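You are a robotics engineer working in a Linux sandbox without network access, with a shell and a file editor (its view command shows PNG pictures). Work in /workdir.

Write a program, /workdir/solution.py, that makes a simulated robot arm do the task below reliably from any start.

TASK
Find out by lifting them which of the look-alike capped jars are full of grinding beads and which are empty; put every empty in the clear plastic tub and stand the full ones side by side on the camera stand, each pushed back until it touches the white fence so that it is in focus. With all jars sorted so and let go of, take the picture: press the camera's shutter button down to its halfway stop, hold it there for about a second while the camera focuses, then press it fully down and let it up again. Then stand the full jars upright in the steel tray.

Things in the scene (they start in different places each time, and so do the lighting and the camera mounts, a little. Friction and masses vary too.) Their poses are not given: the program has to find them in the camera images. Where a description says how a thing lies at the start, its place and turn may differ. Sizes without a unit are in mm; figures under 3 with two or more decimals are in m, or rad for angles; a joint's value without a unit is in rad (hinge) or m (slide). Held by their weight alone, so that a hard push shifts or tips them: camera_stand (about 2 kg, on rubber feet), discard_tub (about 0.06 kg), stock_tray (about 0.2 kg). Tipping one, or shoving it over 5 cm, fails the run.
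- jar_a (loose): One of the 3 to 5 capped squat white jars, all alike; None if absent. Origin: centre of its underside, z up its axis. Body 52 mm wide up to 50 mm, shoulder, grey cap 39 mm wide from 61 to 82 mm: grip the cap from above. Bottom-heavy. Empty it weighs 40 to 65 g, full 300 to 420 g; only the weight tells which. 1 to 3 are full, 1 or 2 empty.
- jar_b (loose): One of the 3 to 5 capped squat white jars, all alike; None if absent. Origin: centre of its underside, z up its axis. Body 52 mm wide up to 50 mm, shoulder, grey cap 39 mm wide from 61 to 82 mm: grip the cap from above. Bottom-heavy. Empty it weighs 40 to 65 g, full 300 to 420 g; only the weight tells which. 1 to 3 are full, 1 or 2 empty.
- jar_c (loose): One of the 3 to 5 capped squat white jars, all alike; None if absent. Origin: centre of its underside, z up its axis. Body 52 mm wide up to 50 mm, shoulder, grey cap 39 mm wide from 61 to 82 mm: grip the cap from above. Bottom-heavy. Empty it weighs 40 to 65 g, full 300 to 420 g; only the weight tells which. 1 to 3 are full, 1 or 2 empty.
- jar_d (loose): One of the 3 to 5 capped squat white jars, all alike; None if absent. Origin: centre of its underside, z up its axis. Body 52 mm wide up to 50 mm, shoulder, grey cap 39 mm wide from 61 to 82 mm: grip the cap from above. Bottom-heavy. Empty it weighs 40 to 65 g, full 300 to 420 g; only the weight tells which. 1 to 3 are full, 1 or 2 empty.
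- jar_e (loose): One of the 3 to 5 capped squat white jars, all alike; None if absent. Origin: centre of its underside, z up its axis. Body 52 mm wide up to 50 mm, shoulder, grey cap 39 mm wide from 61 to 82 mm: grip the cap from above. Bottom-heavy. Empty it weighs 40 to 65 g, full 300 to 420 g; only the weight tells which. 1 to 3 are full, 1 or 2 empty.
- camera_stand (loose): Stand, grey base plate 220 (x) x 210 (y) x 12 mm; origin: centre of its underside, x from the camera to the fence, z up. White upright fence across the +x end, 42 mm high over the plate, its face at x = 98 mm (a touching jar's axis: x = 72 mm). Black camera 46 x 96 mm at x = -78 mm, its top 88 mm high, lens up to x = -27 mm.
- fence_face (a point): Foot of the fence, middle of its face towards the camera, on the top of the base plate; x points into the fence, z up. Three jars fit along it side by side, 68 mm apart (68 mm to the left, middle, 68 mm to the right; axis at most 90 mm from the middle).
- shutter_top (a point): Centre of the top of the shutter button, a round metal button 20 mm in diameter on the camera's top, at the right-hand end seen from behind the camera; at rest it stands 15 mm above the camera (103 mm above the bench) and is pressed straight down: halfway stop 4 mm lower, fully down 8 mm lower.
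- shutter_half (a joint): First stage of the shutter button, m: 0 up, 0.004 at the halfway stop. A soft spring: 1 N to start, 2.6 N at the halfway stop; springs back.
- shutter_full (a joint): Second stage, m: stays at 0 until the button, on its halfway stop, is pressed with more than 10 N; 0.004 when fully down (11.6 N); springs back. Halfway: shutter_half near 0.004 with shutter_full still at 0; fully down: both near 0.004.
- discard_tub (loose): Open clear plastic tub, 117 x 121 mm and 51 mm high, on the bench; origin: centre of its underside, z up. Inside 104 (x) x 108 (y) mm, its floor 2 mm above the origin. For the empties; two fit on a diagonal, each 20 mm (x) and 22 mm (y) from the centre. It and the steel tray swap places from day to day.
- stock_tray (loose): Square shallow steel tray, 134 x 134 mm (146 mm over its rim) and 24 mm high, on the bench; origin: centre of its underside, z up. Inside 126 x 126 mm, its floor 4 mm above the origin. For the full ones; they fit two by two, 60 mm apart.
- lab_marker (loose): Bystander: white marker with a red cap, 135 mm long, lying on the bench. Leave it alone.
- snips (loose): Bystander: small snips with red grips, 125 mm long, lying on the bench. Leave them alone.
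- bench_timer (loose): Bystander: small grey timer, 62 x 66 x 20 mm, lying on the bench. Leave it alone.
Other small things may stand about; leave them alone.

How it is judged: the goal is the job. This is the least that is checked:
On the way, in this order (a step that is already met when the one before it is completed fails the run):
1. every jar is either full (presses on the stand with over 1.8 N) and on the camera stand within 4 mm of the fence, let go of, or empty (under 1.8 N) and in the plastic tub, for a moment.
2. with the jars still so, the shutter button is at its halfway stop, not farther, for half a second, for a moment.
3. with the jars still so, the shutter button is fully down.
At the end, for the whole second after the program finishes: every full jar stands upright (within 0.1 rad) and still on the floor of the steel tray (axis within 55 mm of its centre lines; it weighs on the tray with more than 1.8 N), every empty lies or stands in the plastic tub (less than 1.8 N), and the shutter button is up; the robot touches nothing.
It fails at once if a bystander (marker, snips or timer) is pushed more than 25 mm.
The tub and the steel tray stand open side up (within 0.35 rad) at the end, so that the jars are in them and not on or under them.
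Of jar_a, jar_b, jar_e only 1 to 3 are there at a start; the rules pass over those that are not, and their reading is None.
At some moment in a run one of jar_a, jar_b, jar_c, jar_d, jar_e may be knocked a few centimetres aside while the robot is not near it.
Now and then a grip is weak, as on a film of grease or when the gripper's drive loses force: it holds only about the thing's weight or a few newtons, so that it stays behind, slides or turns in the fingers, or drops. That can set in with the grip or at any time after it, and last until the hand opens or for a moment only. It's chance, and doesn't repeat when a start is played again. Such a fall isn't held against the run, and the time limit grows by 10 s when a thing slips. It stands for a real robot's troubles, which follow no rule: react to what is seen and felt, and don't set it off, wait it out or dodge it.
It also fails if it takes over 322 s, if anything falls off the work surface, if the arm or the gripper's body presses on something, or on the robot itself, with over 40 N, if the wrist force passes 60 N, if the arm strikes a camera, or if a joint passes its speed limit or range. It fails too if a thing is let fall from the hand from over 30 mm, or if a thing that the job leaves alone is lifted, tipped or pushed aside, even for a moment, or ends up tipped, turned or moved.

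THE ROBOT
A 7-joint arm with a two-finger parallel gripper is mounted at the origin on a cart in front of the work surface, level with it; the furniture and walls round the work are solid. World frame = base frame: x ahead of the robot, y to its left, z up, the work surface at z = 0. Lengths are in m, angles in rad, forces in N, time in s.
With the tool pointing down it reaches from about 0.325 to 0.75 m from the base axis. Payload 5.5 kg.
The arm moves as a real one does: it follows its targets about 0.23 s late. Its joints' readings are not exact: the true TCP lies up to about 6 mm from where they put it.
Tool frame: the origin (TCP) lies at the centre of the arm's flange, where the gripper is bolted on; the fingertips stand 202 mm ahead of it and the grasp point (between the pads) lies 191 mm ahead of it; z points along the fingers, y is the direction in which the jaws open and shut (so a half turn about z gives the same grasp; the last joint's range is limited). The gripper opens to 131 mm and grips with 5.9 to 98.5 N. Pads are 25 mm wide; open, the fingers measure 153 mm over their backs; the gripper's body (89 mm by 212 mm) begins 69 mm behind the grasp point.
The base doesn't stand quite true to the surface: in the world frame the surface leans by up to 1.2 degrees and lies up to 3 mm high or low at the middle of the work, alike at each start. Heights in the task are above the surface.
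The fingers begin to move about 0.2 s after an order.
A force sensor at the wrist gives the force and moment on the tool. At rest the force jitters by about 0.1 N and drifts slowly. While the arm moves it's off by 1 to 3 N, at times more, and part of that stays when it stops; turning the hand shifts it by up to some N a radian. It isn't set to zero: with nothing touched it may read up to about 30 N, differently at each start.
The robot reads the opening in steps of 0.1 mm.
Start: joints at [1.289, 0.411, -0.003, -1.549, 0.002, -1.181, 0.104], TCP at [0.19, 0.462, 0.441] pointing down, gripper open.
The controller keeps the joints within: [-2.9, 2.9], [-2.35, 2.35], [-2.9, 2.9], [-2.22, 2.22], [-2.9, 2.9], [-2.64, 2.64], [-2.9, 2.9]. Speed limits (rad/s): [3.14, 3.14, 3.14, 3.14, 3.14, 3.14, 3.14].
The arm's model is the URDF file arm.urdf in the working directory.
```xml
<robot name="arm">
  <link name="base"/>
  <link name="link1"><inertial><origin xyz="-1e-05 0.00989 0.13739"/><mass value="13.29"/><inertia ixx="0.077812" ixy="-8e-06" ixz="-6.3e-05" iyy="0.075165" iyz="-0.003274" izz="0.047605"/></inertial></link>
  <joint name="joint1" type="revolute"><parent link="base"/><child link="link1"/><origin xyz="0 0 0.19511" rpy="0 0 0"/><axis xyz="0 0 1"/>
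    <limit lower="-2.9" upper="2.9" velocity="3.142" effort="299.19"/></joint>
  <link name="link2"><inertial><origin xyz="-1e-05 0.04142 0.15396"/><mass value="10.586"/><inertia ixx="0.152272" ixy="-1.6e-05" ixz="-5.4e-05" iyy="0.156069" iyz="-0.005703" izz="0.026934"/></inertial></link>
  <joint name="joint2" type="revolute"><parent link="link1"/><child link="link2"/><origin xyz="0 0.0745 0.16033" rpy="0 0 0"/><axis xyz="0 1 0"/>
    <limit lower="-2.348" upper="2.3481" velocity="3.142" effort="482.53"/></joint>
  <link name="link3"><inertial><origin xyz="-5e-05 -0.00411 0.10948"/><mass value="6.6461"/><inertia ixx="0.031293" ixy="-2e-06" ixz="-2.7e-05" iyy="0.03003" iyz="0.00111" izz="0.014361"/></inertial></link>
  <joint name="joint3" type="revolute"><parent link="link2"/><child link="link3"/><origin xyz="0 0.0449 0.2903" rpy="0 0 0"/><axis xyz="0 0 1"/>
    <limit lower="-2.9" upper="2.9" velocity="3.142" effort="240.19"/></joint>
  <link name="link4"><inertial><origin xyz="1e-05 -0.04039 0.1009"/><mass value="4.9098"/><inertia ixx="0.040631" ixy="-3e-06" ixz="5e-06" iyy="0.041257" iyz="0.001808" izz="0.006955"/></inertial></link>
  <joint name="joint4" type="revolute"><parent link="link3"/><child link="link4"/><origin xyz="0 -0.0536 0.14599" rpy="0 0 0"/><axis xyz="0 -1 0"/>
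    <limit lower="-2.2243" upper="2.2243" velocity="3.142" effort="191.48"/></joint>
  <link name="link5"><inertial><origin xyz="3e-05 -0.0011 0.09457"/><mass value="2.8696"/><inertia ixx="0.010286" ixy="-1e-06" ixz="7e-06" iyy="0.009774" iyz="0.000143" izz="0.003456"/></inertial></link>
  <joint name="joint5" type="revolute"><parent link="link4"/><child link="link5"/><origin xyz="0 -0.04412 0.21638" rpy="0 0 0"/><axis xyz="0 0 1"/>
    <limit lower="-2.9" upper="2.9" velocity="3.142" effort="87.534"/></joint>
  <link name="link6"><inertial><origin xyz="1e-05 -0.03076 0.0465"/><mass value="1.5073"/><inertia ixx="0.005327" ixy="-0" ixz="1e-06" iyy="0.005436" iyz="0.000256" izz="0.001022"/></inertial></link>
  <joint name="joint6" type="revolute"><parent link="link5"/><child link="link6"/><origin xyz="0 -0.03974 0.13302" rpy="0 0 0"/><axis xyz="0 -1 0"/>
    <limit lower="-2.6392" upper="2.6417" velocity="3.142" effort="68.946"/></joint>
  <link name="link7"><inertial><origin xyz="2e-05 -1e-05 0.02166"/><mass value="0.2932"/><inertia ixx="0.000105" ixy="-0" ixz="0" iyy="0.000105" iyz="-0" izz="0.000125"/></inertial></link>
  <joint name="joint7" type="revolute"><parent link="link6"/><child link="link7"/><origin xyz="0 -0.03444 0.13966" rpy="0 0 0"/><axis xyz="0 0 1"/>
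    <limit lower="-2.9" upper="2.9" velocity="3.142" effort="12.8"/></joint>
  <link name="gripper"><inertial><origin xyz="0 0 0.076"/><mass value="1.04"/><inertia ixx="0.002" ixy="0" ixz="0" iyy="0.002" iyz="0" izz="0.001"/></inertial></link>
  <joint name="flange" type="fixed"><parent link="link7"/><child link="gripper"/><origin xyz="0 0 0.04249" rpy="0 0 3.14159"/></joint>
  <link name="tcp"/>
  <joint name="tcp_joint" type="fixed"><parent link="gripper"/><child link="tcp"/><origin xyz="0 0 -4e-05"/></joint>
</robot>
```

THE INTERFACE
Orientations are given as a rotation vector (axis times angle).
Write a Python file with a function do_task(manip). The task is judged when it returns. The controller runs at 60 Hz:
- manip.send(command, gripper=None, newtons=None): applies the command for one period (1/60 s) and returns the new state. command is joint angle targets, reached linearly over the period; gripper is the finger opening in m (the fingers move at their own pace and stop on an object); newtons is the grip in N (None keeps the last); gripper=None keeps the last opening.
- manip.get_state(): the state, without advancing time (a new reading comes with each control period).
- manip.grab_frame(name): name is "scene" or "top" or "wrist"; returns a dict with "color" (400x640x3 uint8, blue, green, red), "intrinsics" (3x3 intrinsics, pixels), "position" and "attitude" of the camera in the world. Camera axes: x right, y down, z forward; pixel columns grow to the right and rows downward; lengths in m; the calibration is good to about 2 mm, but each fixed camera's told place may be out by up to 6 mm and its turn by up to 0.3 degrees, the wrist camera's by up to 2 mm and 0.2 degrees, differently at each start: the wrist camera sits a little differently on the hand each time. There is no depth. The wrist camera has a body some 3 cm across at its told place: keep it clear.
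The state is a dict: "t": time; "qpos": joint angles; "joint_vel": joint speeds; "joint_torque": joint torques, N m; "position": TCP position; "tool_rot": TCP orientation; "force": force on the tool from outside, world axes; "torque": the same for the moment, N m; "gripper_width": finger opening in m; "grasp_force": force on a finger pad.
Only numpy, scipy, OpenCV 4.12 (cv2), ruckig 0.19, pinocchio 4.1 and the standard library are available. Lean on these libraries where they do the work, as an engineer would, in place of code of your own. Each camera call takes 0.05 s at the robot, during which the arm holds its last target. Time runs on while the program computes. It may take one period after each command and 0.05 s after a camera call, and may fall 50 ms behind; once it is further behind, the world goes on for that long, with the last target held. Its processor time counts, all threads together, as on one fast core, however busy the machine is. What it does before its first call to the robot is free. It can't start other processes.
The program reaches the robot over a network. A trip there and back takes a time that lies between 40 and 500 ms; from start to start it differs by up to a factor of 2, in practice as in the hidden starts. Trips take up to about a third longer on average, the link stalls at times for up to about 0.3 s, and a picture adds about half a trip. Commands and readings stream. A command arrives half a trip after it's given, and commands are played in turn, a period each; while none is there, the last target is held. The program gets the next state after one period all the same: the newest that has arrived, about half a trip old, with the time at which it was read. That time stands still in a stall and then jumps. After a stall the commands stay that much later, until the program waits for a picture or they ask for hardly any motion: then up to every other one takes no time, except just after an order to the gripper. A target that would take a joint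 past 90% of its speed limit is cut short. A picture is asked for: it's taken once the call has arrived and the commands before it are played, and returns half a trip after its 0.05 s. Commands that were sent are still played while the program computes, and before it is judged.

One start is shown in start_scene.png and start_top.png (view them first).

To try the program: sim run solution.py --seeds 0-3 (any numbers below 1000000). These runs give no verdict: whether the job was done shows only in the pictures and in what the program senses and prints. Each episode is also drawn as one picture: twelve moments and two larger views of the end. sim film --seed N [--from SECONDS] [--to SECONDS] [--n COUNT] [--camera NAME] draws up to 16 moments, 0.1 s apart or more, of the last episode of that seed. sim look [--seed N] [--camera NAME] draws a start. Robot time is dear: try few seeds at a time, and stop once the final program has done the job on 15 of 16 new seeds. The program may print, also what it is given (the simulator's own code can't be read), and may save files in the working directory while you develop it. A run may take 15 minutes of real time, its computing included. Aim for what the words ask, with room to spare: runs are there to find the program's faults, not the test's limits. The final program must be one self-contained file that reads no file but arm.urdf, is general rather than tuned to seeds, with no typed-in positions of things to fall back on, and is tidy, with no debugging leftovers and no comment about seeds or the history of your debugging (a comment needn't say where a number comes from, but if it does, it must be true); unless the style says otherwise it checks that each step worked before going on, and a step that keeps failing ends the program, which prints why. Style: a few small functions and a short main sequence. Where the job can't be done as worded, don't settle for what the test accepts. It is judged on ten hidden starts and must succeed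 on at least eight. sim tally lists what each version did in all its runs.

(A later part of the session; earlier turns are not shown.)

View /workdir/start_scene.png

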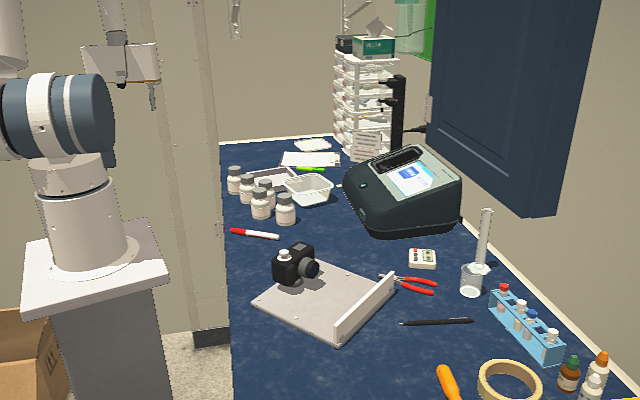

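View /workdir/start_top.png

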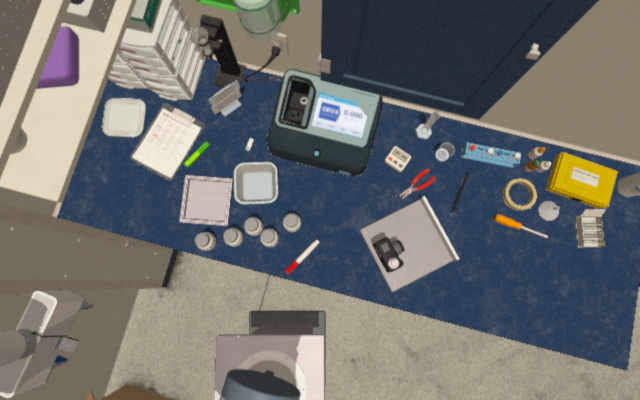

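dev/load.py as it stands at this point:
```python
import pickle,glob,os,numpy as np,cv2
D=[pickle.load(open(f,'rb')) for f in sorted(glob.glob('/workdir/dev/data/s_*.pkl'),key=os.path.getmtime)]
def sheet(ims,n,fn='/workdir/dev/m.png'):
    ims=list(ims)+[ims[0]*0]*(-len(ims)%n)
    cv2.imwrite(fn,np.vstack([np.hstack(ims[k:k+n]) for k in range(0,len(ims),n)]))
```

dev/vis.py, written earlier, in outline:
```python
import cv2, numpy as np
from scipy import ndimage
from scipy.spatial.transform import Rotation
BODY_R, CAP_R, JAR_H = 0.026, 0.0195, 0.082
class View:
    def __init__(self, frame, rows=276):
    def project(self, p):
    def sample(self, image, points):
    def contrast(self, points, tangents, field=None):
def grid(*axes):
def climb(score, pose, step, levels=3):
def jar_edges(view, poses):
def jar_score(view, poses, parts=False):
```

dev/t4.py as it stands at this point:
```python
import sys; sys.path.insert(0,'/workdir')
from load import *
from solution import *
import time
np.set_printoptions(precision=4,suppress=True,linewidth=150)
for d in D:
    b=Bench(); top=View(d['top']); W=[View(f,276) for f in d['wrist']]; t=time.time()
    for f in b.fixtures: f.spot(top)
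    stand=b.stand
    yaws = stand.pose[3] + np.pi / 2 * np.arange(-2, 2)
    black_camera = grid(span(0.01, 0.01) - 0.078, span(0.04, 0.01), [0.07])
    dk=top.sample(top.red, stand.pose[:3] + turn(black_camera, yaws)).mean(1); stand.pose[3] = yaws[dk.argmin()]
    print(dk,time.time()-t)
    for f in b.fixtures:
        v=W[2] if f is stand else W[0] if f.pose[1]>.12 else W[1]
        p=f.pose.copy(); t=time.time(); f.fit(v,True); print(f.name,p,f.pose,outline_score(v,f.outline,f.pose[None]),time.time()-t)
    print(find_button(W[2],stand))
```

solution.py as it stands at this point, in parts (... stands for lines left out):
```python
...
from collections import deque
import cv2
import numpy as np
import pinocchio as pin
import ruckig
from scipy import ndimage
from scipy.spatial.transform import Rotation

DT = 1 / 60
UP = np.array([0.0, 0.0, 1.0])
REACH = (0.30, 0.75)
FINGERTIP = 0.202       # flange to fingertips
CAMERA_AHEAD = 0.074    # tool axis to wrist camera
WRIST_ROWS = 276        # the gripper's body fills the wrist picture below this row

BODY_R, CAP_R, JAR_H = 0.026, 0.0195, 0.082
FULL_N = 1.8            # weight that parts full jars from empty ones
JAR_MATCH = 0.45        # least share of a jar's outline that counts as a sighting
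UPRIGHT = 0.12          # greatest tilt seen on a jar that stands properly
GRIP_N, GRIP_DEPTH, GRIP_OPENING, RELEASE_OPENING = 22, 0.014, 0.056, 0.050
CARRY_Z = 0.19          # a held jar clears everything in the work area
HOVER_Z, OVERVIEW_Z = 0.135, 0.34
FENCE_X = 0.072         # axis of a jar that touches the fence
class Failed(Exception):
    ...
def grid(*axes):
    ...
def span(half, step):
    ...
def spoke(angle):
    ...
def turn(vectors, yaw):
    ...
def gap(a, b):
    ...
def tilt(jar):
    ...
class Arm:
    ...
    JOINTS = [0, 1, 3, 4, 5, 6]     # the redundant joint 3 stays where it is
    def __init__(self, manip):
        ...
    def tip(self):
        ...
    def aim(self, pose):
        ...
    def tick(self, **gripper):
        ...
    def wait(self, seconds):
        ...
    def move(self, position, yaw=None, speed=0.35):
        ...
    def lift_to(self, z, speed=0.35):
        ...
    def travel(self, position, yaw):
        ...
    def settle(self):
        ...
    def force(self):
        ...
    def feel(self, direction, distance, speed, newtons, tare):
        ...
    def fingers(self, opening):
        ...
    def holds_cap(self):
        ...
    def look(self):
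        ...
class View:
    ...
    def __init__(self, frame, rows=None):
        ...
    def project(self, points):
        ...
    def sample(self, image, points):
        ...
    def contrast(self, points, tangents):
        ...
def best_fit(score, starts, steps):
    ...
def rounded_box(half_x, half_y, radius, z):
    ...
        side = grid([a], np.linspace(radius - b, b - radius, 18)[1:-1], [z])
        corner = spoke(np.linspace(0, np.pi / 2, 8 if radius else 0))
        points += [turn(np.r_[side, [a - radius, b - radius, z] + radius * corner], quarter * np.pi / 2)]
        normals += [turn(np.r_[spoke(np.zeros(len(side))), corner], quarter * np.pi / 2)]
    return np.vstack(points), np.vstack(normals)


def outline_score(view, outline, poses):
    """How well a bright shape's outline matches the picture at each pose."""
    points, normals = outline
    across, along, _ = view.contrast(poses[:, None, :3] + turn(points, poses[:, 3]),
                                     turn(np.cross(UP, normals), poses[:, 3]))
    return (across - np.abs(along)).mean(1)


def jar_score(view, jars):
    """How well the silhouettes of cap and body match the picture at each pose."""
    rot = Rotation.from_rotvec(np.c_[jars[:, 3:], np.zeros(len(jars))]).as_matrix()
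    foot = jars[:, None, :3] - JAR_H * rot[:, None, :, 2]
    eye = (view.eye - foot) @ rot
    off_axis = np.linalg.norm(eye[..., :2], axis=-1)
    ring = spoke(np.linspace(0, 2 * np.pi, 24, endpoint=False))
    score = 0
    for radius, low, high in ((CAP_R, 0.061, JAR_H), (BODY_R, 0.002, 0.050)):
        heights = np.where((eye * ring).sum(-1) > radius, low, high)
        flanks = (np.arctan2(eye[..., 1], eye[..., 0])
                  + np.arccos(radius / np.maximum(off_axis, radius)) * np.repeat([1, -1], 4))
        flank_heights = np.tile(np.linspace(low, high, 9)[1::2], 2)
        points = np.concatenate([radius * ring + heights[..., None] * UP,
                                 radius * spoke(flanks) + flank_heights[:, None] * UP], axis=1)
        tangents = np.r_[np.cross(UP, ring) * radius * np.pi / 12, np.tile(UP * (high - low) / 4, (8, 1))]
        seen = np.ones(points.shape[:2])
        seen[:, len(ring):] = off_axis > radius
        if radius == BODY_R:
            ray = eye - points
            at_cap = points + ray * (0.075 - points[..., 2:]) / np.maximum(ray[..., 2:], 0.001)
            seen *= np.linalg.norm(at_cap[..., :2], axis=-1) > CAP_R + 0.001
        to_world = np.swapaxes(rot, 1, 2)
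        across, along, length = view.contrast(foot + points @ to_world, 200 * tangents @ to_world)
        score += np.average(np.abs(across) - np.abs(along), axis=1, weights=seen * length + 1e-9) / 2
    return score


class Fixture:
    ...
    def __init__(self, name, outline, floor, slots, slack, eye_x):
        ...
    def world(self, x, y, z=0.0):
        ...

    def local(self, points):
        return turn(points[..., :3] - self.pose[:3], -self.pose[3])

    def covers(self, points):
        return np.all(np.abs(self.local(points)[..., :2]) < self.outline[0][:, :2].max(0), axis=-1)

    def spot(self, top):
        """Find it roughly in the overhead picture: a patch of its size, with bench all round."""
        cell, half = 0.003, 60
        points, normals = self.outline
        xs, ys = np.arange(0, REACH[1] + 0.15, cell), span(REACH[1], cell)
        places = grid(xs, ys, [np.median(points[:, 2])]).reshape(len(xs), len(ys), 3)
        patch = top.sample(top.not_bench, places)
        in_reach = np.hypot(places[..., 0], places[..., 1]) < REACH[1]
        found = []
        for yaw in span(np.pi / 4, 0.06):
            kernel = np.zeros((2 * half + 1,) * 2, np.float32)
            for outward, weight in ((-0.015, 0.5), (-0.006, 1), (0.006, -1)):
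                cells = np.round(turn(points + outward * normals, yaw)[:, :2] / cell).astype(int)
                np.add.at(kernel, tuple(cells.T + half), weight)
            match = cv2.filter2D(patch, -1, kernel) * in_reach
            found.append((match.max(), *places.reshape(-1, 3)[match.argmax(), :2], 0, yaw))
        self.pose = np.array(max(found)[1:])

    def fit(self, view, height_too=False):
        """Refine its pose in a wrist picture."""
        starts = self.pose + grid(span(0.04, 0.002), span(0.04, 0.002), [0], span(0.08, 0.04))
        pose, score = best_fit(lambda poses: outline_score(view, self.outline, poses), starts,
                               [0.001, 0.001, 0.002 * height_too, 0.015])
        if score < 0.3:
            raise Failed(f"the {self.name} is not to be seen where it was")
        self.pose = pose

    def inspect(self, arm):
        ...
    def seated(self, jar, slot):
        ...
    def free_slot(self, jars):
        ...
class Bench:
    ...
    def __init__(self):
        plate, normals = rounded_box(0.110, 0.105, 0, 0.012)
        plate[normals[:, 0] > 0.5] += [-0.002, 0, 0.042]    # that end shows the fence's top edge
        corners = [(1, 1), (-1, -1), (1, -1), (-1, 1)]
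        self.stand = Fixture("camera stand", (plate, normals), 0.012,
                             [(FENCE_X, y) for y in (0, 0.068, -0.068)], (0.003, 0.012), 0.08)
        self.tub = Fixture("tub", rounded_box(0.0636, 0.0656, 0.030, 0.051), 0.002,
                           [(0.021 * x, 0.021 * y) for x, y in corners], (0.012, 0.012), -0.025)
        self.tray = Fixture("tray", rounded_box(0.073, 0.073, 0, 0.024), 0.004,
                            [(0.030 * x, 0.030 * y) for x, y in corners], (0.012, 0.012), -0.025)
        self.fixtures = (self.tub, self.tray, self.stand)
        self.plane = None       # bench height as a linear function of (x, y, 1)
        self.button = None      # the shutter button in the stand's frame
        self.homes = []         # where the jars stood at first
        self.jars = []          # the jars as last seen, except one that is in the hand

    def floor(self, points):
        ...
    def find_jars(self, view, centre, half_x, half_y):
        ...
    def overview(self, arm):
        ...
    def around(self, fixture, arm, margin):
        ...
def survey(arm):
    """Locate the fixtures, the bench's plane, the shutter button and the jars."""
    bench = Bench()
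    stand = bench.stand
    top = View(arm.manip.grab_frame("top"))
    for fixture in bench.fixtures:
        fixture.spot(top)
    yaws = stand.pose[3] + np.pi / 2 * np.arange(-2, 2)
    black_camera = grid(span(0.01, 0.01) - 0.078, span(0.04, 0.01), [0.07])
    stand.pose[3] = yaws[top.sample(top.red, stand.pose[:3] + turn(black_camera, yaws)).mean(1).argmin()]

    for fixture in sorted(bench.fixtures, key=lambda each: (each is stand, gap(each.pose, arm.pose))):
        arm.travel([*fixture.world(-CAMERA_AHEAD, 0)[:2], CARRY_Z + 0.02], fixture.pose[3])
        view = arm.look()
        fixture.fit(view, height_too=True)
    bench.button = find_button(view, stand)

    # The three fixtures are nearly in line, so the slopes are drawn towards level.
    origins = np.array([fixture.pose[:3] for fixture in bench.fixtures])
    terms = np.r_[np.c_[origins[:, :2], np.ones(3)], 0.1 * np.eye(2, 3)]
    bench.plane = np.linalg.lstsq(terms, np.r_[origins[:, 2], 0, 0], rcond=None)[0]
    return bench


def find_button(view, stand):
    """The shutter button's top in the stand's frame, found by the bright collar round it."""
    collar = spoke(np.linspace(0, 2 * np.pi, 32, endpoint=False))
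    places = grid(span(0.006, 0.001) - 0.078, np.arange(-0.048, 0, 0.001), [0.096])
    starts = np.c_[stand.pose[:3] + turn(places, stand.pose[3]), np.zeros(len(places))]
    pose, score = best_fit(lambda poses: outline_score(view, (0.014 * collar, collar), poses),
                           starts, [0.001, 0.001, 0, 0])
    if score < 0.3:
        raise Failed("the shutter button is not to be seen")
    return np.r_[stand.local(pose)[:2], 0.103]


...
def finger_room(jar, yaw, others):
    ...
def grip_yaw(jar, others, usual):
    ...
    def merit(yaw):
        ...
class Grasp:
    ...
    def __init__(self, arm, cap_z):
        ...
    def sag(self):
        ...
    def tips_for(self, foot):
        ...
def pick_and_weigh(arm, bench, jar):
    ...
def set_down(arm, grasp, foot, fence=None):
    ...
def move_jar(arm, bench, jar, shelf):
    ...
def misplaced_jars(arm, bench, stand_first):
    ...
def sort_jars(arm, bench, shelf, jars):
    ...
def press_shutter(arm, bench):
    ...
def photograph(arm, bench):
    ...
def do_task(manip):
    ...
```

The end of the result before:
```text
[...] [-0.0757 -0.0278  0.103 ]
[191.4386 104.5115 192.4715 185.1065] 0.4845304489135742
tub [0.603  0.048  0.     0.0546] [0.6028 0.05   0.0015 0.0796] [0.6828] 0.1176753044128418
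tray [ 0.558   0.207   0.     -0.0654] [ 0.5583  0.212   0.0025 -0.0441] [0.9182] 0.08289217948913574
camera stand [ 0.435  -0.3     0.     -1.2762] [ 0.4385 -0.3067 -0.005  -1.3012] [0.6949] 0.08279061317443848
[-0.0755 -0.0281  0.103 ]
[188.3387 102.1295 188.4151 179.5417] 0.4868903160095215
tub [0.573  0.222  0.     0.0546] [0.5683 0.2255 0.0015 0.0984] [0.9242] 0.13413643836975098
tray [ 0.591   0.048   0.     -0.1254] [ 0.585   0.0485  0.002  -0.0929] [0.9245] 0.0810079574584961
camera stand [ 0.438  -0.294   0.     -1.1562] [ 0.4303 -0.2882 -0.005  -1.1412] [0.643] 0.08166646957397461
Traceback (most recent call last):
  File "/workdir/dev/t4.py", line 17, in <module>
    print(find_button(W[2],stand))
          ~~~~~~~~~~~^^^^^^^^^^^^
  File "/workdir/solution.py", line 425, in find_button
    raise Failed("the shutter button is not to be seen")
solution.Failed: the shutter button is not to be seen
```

```bash
cd /workdir/dev; cat > t5.py <<'E'
import sys; sys.path.insert(0,'/workdir')
from load import *
from solution import *
from vis import draw
d=D[7]; v=View(d['wrist'][2],276); b=Bench(); ims=[]
for p in ([ 0.4303,-0.2882,-0.005,-1.1412],[0.4383,-0.3037,-0.0057,-1.1458]):
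    p,s=best_fit(lambda P:outline_score(v,b.stand.outline,P),np.array([p]),[.001,.001,.002,.015]); print(p,s)
    im=cv2.resize(d['wrist'][2]['color'],None,fx=3,fy=3); draw(v,p[:3]+turn(b.stand.outline[0],p[3]),im,k=3); ims.append(im[100:850,550:1400])
sheet(ims,2)
E
python3 t5.py
```

View /workdir/dev/m.png

```text
[ 0.4303 -0.2882 -0.005  -1.1412] 0.6431382699216155
[ 0.43705 -0.3032  -0.0052  -1.14205] 0.690989051992857
```

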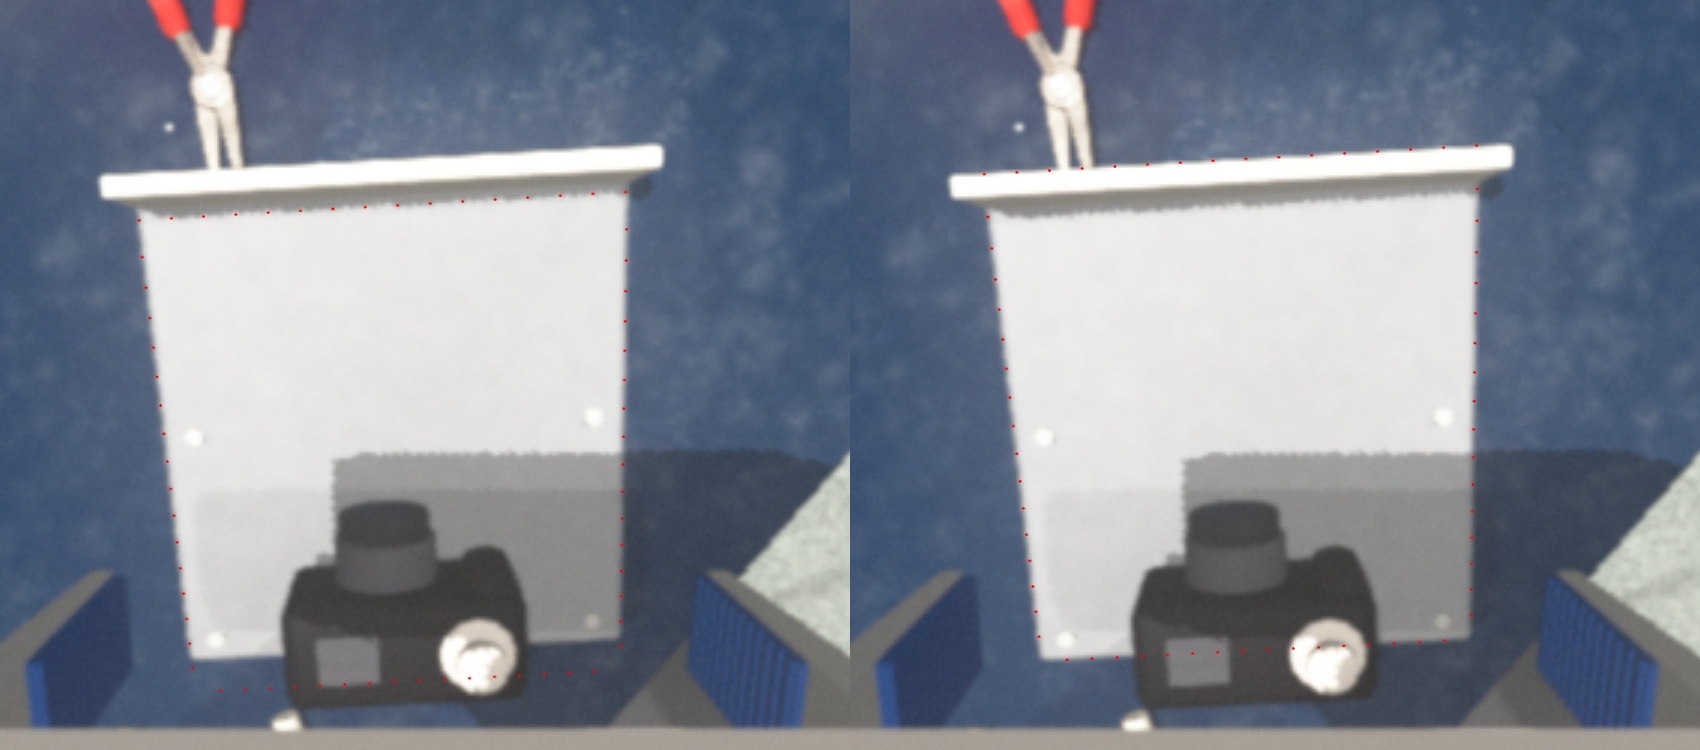

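```bash
cd /workdir; python3 - <<'E'
s=open('solution.py').read()
a=s.index('def outline_score'); b=s.index('def jar_score')
s=s[:a]+'''def outline_score(view, outline, poses):
    """How well a bright shape matches the picture at each pose: edges on it, bench outside it."""
    points = poses[:, None, :3] + turn(outline[0], poses[:, 3])
    normals = turn(outline[1], poses[:, 3])
    across, along, _ = view.contrast(points, np.cross(UP, normals))
    inside, outside = (view.sample(view.not_bench, points + step * normals) for step in (-0.004, 0.004))
    return (across - np.abs(along) + inside - outside).mean(1) / 2


'''+s[b:]
s=s.replace('def spot(self, top):','def spot(self, top, others):')
s=s.replace('''        in_reach = np.hypot(places[..., 0], places[..., 1]) < REACH[1]
''','''        possible = np.hypot(places[..., 0], places[..., 1]) < REACH
        for other in others:
            possible &= ~other.covers(places)
''').replace('* in_reach','* possible').replace('REACH[1]','REACH').replace('REACH = (0.30, 0.75)','REACH = 0.75')
s=s.replace('''    for fixture in bench.fixtures:
        fixture.spot(top)''','''    for i, fixture in enumerate(bench.fixtures):
        fixture.spot(top, bench.fixtures[:i])''').replace('(self.tub, self.tray, self.stand)','(self.stand, self.tub, self.tray)')
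s=s.replace('[0.096])','[0.091])').replace('''    if score < 0.3:
        raise Failed("the shutter''','''    if score < 0.2:
        raise Failed("the shutter''')
open('solution.py','w').write(s)
E
cd dev; sed -i 's/for f in b.fixtures: f.spot(top)/[f.spot(top,b.fixtures[:i]) for i,f in enumerate(b.fixtures)]/' t4.py; python3 t4.py; cd ..; cat > dev/run.sh <<'E'
cd /workdir; cat solution.py dev/wrap.py > dev/w.py; sim run dev/w.py --seeds $1
E
bash dev/run.sh 2
```

```text
[169.1395  90.7908 168.2863 164.4324] 0.5971367359161377
camera stand [ 0.447  -0.315   0.     -1.3362] [ 0.446  -0.3227 -0.005  -1.3399] [0.7598] 0.21178030967712402
tub [ 0.558  -0.003   0.     -0.1254] [ 0.553  -0.0015 -0.0005 -0.1104] [0.9622] 0.23159337043762207
tray [ 0.57    0.201   0.     -0.0654] [ 0.5645  0.2093  0.003  -0.0729] [0.9562] 0.13553404808044434
[-0.0771 -0.0282  0.103 ]
[187.1931 110.1296 197.3225 181.9898] 0.5532181262969971
camera stand [ 0.471  -0.297   0.     -1.2762] [ 0.4795 -0.3045 -0.0055 -1.2837] [0.7454] 0.17602896690368652
tub [ 0.558   0.204   0.     -0.1254] [ 0.5603  0.2095  0.0005 -0.1104] [0.9514] 0.23309803009033203
tray [ 0.561  -0.045   0.     -0.0654] [ 0.568  -0.0427  0.     -0.0579] [0.9512] 0.13686060905456543
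[-0.0781 -0.0282  0.103 ]
[183.205  120.4609 187.7827 183.3572] 0.5420255661010742
camera stand [ 0.423  -0.345   0.     -1.2162] [ 0.4288 -0.344  -0.004  -1.2049] [0.7613] 0.12749171257019043
tub [ 0.558  -0.078   0.     -0.0654] [ 0.5615 -0.069   0.     -0.0841] [0.9576] 0.21135830879211426
tray [0.552  0.198  0.     0.0546] [ 0.5533  0.2075  0.003  -0.0004] [0.9483] 0.13318181037902832
[-0.0777 -0.0293  0.103 ]
[205.2164 107.8619 210.7319 204.9068] 0.556429386138916
camera stand [ 0.441  -0.258   0.     -1.0962] [ 0.4558 -0.2647 -0.006  -1.1074] [0.6734] 0.1289379596710205
tub [ 0.588   0.048   0.     -0.1254] [ 0.596   0.0515 -0.0025 -0.1104] [0.8162] 0.1822516918182373
tray [ 0.567   0.207   0.     -0.0654] [ 0.5715  0.2113  0.001  -0.0291] [0.8511] 0.1244652271270752
[-0.0759 -0.0283  0.103 ]
[197.9104 110.9159 200.5558 191.1125] 0.5560522079467773
camera stand [ 0.435  -0.285   0.     -1.1562] [ 0.4443 -0.29   -0.0045 -1.1449] [0.7803] 0.1589953899383545
tub [ 0.573   0.201   0.     -0.0654] [ 0.5725  0.2063  0.001  -0.0366] [0.9563] 0.2116682529449463
tray [ 0.582   0.045   0.     -0.0654] [ 0.5855  0.0498  0.0025 -0.0541] [0.9581] 0.12911248207092285
[-0.0776 -0.0284  0.103 ]
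[194.3163 115.3062 195.4296 194.4905] 0.5202739238739014
camera stand [ 0.453  -0.291   0.     -1.3362] [ 0.4585 -0.2937 -0.0035 -1.3324] [0.7204] 0.1274266242980957
tub [0.561  0.207  0.     0.0546] [0.5608 0.214  0.0025 0.0071] [0.9646] 0.21325373649597168
tray [0.594  0.039  0.     0.0546] [0.6035 0.0428 0.0025 0.0221] [0.6974] 0.13567781448364258
[-0.078 -0.028  0.103]
[191.4386 104.5115 192.4715 185.1065] 0.5587399005889893
camera stand [ 0.435  -0.3     0.     -1.2762] [ 0.4385 -0.3065 -0.004  -1.3012] [0.761] 0.1344454288482666
tub [0.603  0.048  0.     0.0546] [0.6028 0.0503 0.0005 0.0759] [0.7244] 0.19614338874816895
tray [ 0.558   0.207   0.     -0.0654] [ 0.5583  0.212   0.0025 -0.0441] [0.9581] 0.12418317794799805
[-0.0772 -0.0289  0.103 ]
[188.3387 102.1295 188.4151 179.5417] 0.5370769500732422
camera stand [ 0.438  -0.294   0.     -1.1562] [ 0.4373 -0.303  -0.004  -1.1412] [0.5976] 0.13376998901367188
tub [0.573  0.222  0.     0.0546] [0.5683 0.2255 0.0015 0.0984] [0.7568] 0.18033862113952637
tray [ 0.591   0.048   0.     -0.1254] [ 0.585   0.0485  0.0025 -0.0929] [0.6159] 0.14077973365783691
[-0.0777 -0.0279  0.103 ]
[165.256  115.0536 173.0636 156.3964] 0.5192363262176514
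camera stand [ 0.453  -0.312   0.     -1.1562] [ 0.453  -0.2977 -0.0055 -1.1524] [0.7798] 0.1255803108215332
tub [ 0.597   0.039   0.     -0.0654] [ 0.5912  0.0523  0.006  -0.0154] [0.4646] 0.21068978309631348
tray [0.549  0.219  0.     0.0546] [ 0.5425  0.2143 -0.014   0.0734] [0.6516] 0.14308977127075195
[-0.0773 -0.0287  0.103 ]
[156.1576  87.0299 146.6183 158.9338] 0.5138177871704102
camera stand [ 0.402  -0.294   0.     -1.3362] [ 0.4128 -0.2987 -0.005  -1.3549] [0.762] 0.11718606948852539
tub [ 0.537   0.195   0.     -0.0654] [ 0.546   0.2015  0.0005 -0.0904] [0.9528] 0.18339323997497559
tray [0.588  0.009  0.     0.0546] [0.596  0.0135 0.0015 0.0034] [0.8512] 0.11970305442810059
[-0.0769 -0.0285  0.103 ]
seed 2: stopped at 2.67 s: the arm or the gripper's body pressed on something with over 40 N (arm wrist1 on wall_shelving_c1) (2.67 s, 0.44 s of it while the program computed)
  peaks (forces smoothed over 0.04 s; joint_speed as a share of its limit): {'wrist_N': 1.61, 'joint_speed': 0.29}
  printed:
    tag f6f091 plane None button None
seed 2 drawn, picture: /workdir/pics/film_14_2.png
1 run
```

```bash
cd /workdir/dev; python3 - <<'E'
import sys; sys.path.insert(0,'/workdir')
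from load import *
from solution import *
np.set_printoptions(precision=3,suppress=True,linewidth=150)
F,L,B=pickle.load(open('data/r_f6f091.pkl','rb')); print(B); print(L[::10,:8])
ims=[]
for i in (0,5,8):
    v=View(D[i]['top']); ims+=[D[i]['top']['color'],cv2.cvtColor((v.not_bench*255).astype('u1'),8)]
for i,k in ((7,1),(7,2),(3,2)):
    v=View(D[i]['wrist'][k],276); ims+=[D[i]['wrist'][k]['color'],np.vstack([cv2.cvtColor((v.not_bench*255).astype('u1'),8),np.zeros((124,640,3),'u1')])]
sheet([cv2.resize(i,None,fx=.75,fy=.75) for i in ims],4)
E
```

View /workdir/dev/m.png

View /workdir/pics/film_14_2.png

```text
{'plane': None, 'button': None, 'poses': [array([ 0.447, -0.315,  0.   , -1.336]), array([ 0.558, -0.003,  0.   , -0.125]), array([ 0.57 ,  0.201,  0.   , -0.065])]}
[[ 0.683  0.189  0.463  0.238  1.182  0.189  0.463  0.238]
 [ 0.85   0.197  0.455  0.235  1.152  0.189  0.463  0.238]
 [ 1.017  0.231  0.422  0.232  1.018  0.19   0.464  0.239]
 [ 1.183  0.287  0.377  0.228  0.791  0.206  0.447  0.235]
 [ 1.35   0.345  0.333  0.224  0.548  0.245  0.414  0.232]
 [ 1.517  0.403  0.288  0.22   0.305  0.299  0.373  0.229]
 [ 1.683  0.458  0.244  0.216  0.083  0.355  0.328  0.227]
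 [ 1.85   0.49   0.212  0.213 -0.041  0.413  0.285  0.223]
 [ 2.017  0.496  0.206  0.21  -0.065  0.46   0.243  0.219]
 [ 2.167  0.496  0.206  0.21  -0.065  0.484  0.218  0.215]
 [ 2.35   0.496  0.206  0.21  -0.065  0.493  0.21   0.212]
 [ 2.517  0.496  0.206  0.21  -0.065  0.495  0.209  0.212]]
```

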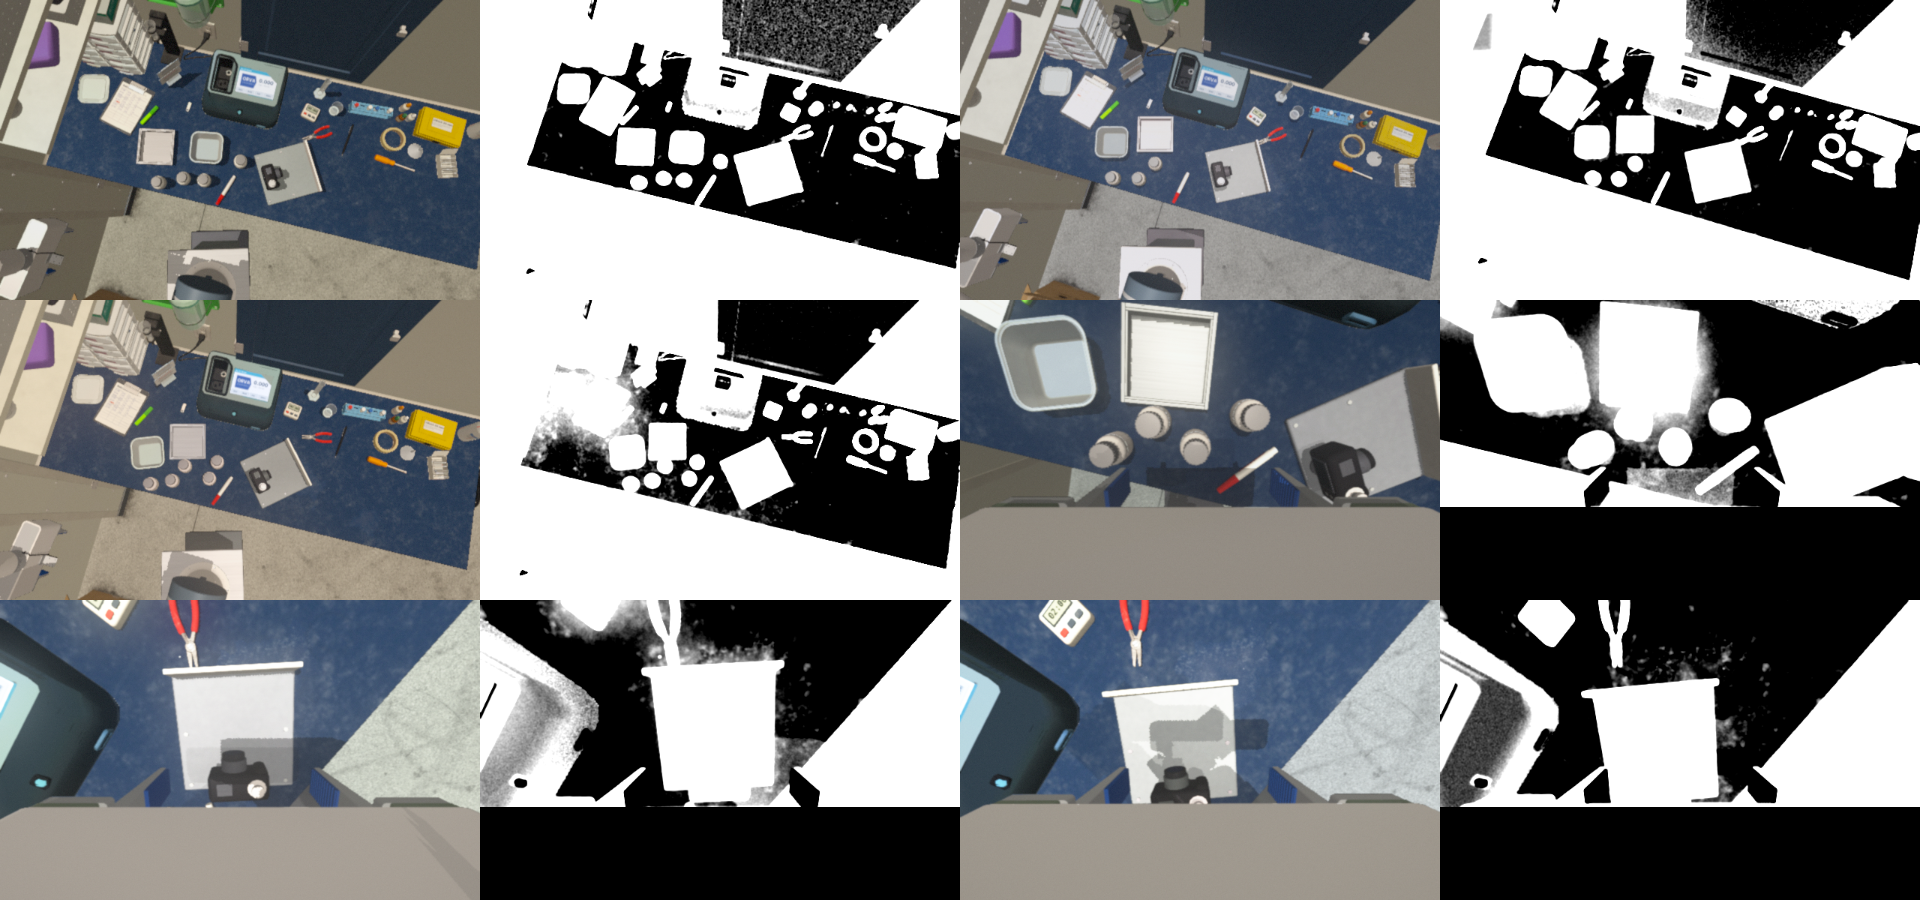

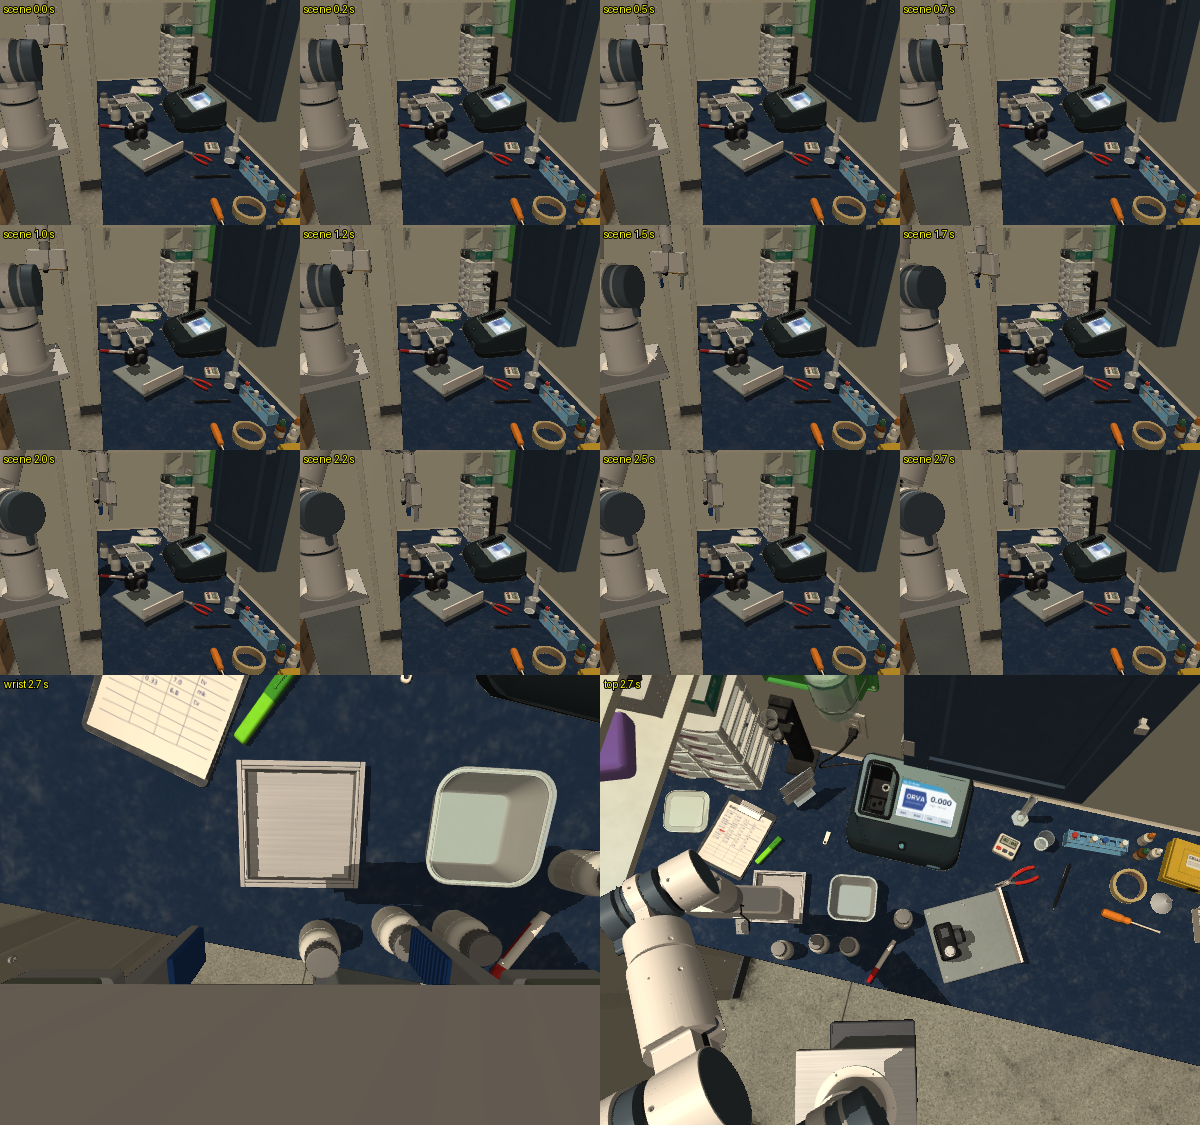

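```bash
cd /workdir; cat > dev/p4b.py <<'E'
import pickle
def do_task(m):
    a=Arm(m); F=[m.grab_frame('top')]
    a.move((0.42,-0.05,0.22,0))
    def jm(q):
        q0=a.q.copy(); q=np.array(q); T=max(1,np.abs(q-q0).max()*1.3)
        for t in np.linspace(0,1,int(T*60)): a.q=q0+(q-q0)*(3*t*t-2*t**3); a.step()
        a.wait(.7); F.append(m.grab_frame('wrist'))
    import sys
    for q in QS: jm(q)
    pickle.dump(F,open('dev/p4.pkl','wb'))
QS=[[-0.45,0.25,0,-1.7,1.35,-1.5,0.],[-0.45,0.0,0,-1.5,1.35,-1.4,0.],[-0.45,0.55,0,-1.6,1.35,-1.4,0.]]
E
cat dev/arm.py dev/p4b.py > dev/p4.py; python3 - <<'E'
import pinocchio as pin,numpy as np
np.set_printoptions(precision=3,suppress=True)
m=pin.buildModelFromUrdf('arm.urdf');d=m.createData()
for s in (1,-1):
  for q in [[-0.45,0.25,0,-1.7,1.35,-1.5,0.],[-0.45,0.0,0,-1.5,1.35,-1.4,0.],[-0.45,0.55,0,-1.6,1.35,-1.4,0.]]:
    q=np.array(q);q[4]*=s;pin.framesForwardKinematics(m,d,q);T=d.oMf[m.getFrameId('tcp')];print(s,T.translation,T.rotation[:,2],T.rotation[:,0],d.oMi[6].translation,d.oMi[4].translation)
E
```

```text
1 [ 0.442 -0.011  0.54 ] [ 0.41   0.883 -0.229] [ 0.81  -0.468 -0.355] [ 0.382 -0.17   0.613] [0.126 0.012 0.778]
1 [ 0.427 -0.006  0.707] [ 0.585  0.785 -0.203] [ 0.811 -0.576  0.107] [ 0.322 -0.141  0.778] [0.029 0.059 0.792]
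1 [ 0.515 -0.048  0.426] [ 0.44   0.855 -0.274] [ 0.689 -0.517 -0.508] [ 0.455 -0.205  0.504] [ 0.234 -0.04   0.727]
-1 [ 0.336 -0.353  0.674] [-0.437 -0.87  -0.229] [ 0.87  -0.343 -0.355] [ 0.408 -0.183  0.685] [0.126 0.012 0.778]
-1 [ 0.266 -0.317  0.852] [-0.252 -0.946 -0.203] [ 0.955 -0.277  0.107] [ 0.317 -0.139  0.855] [0.029 0.059 0.792]
-1 [ 0.434 -0.398  0.547] [-0.397 -0.876 -0.274] [ 0.833 -0.218 -0.508] [ 0.493 -0.224  0.569] [ 0.234 -0.04   0.727]
```

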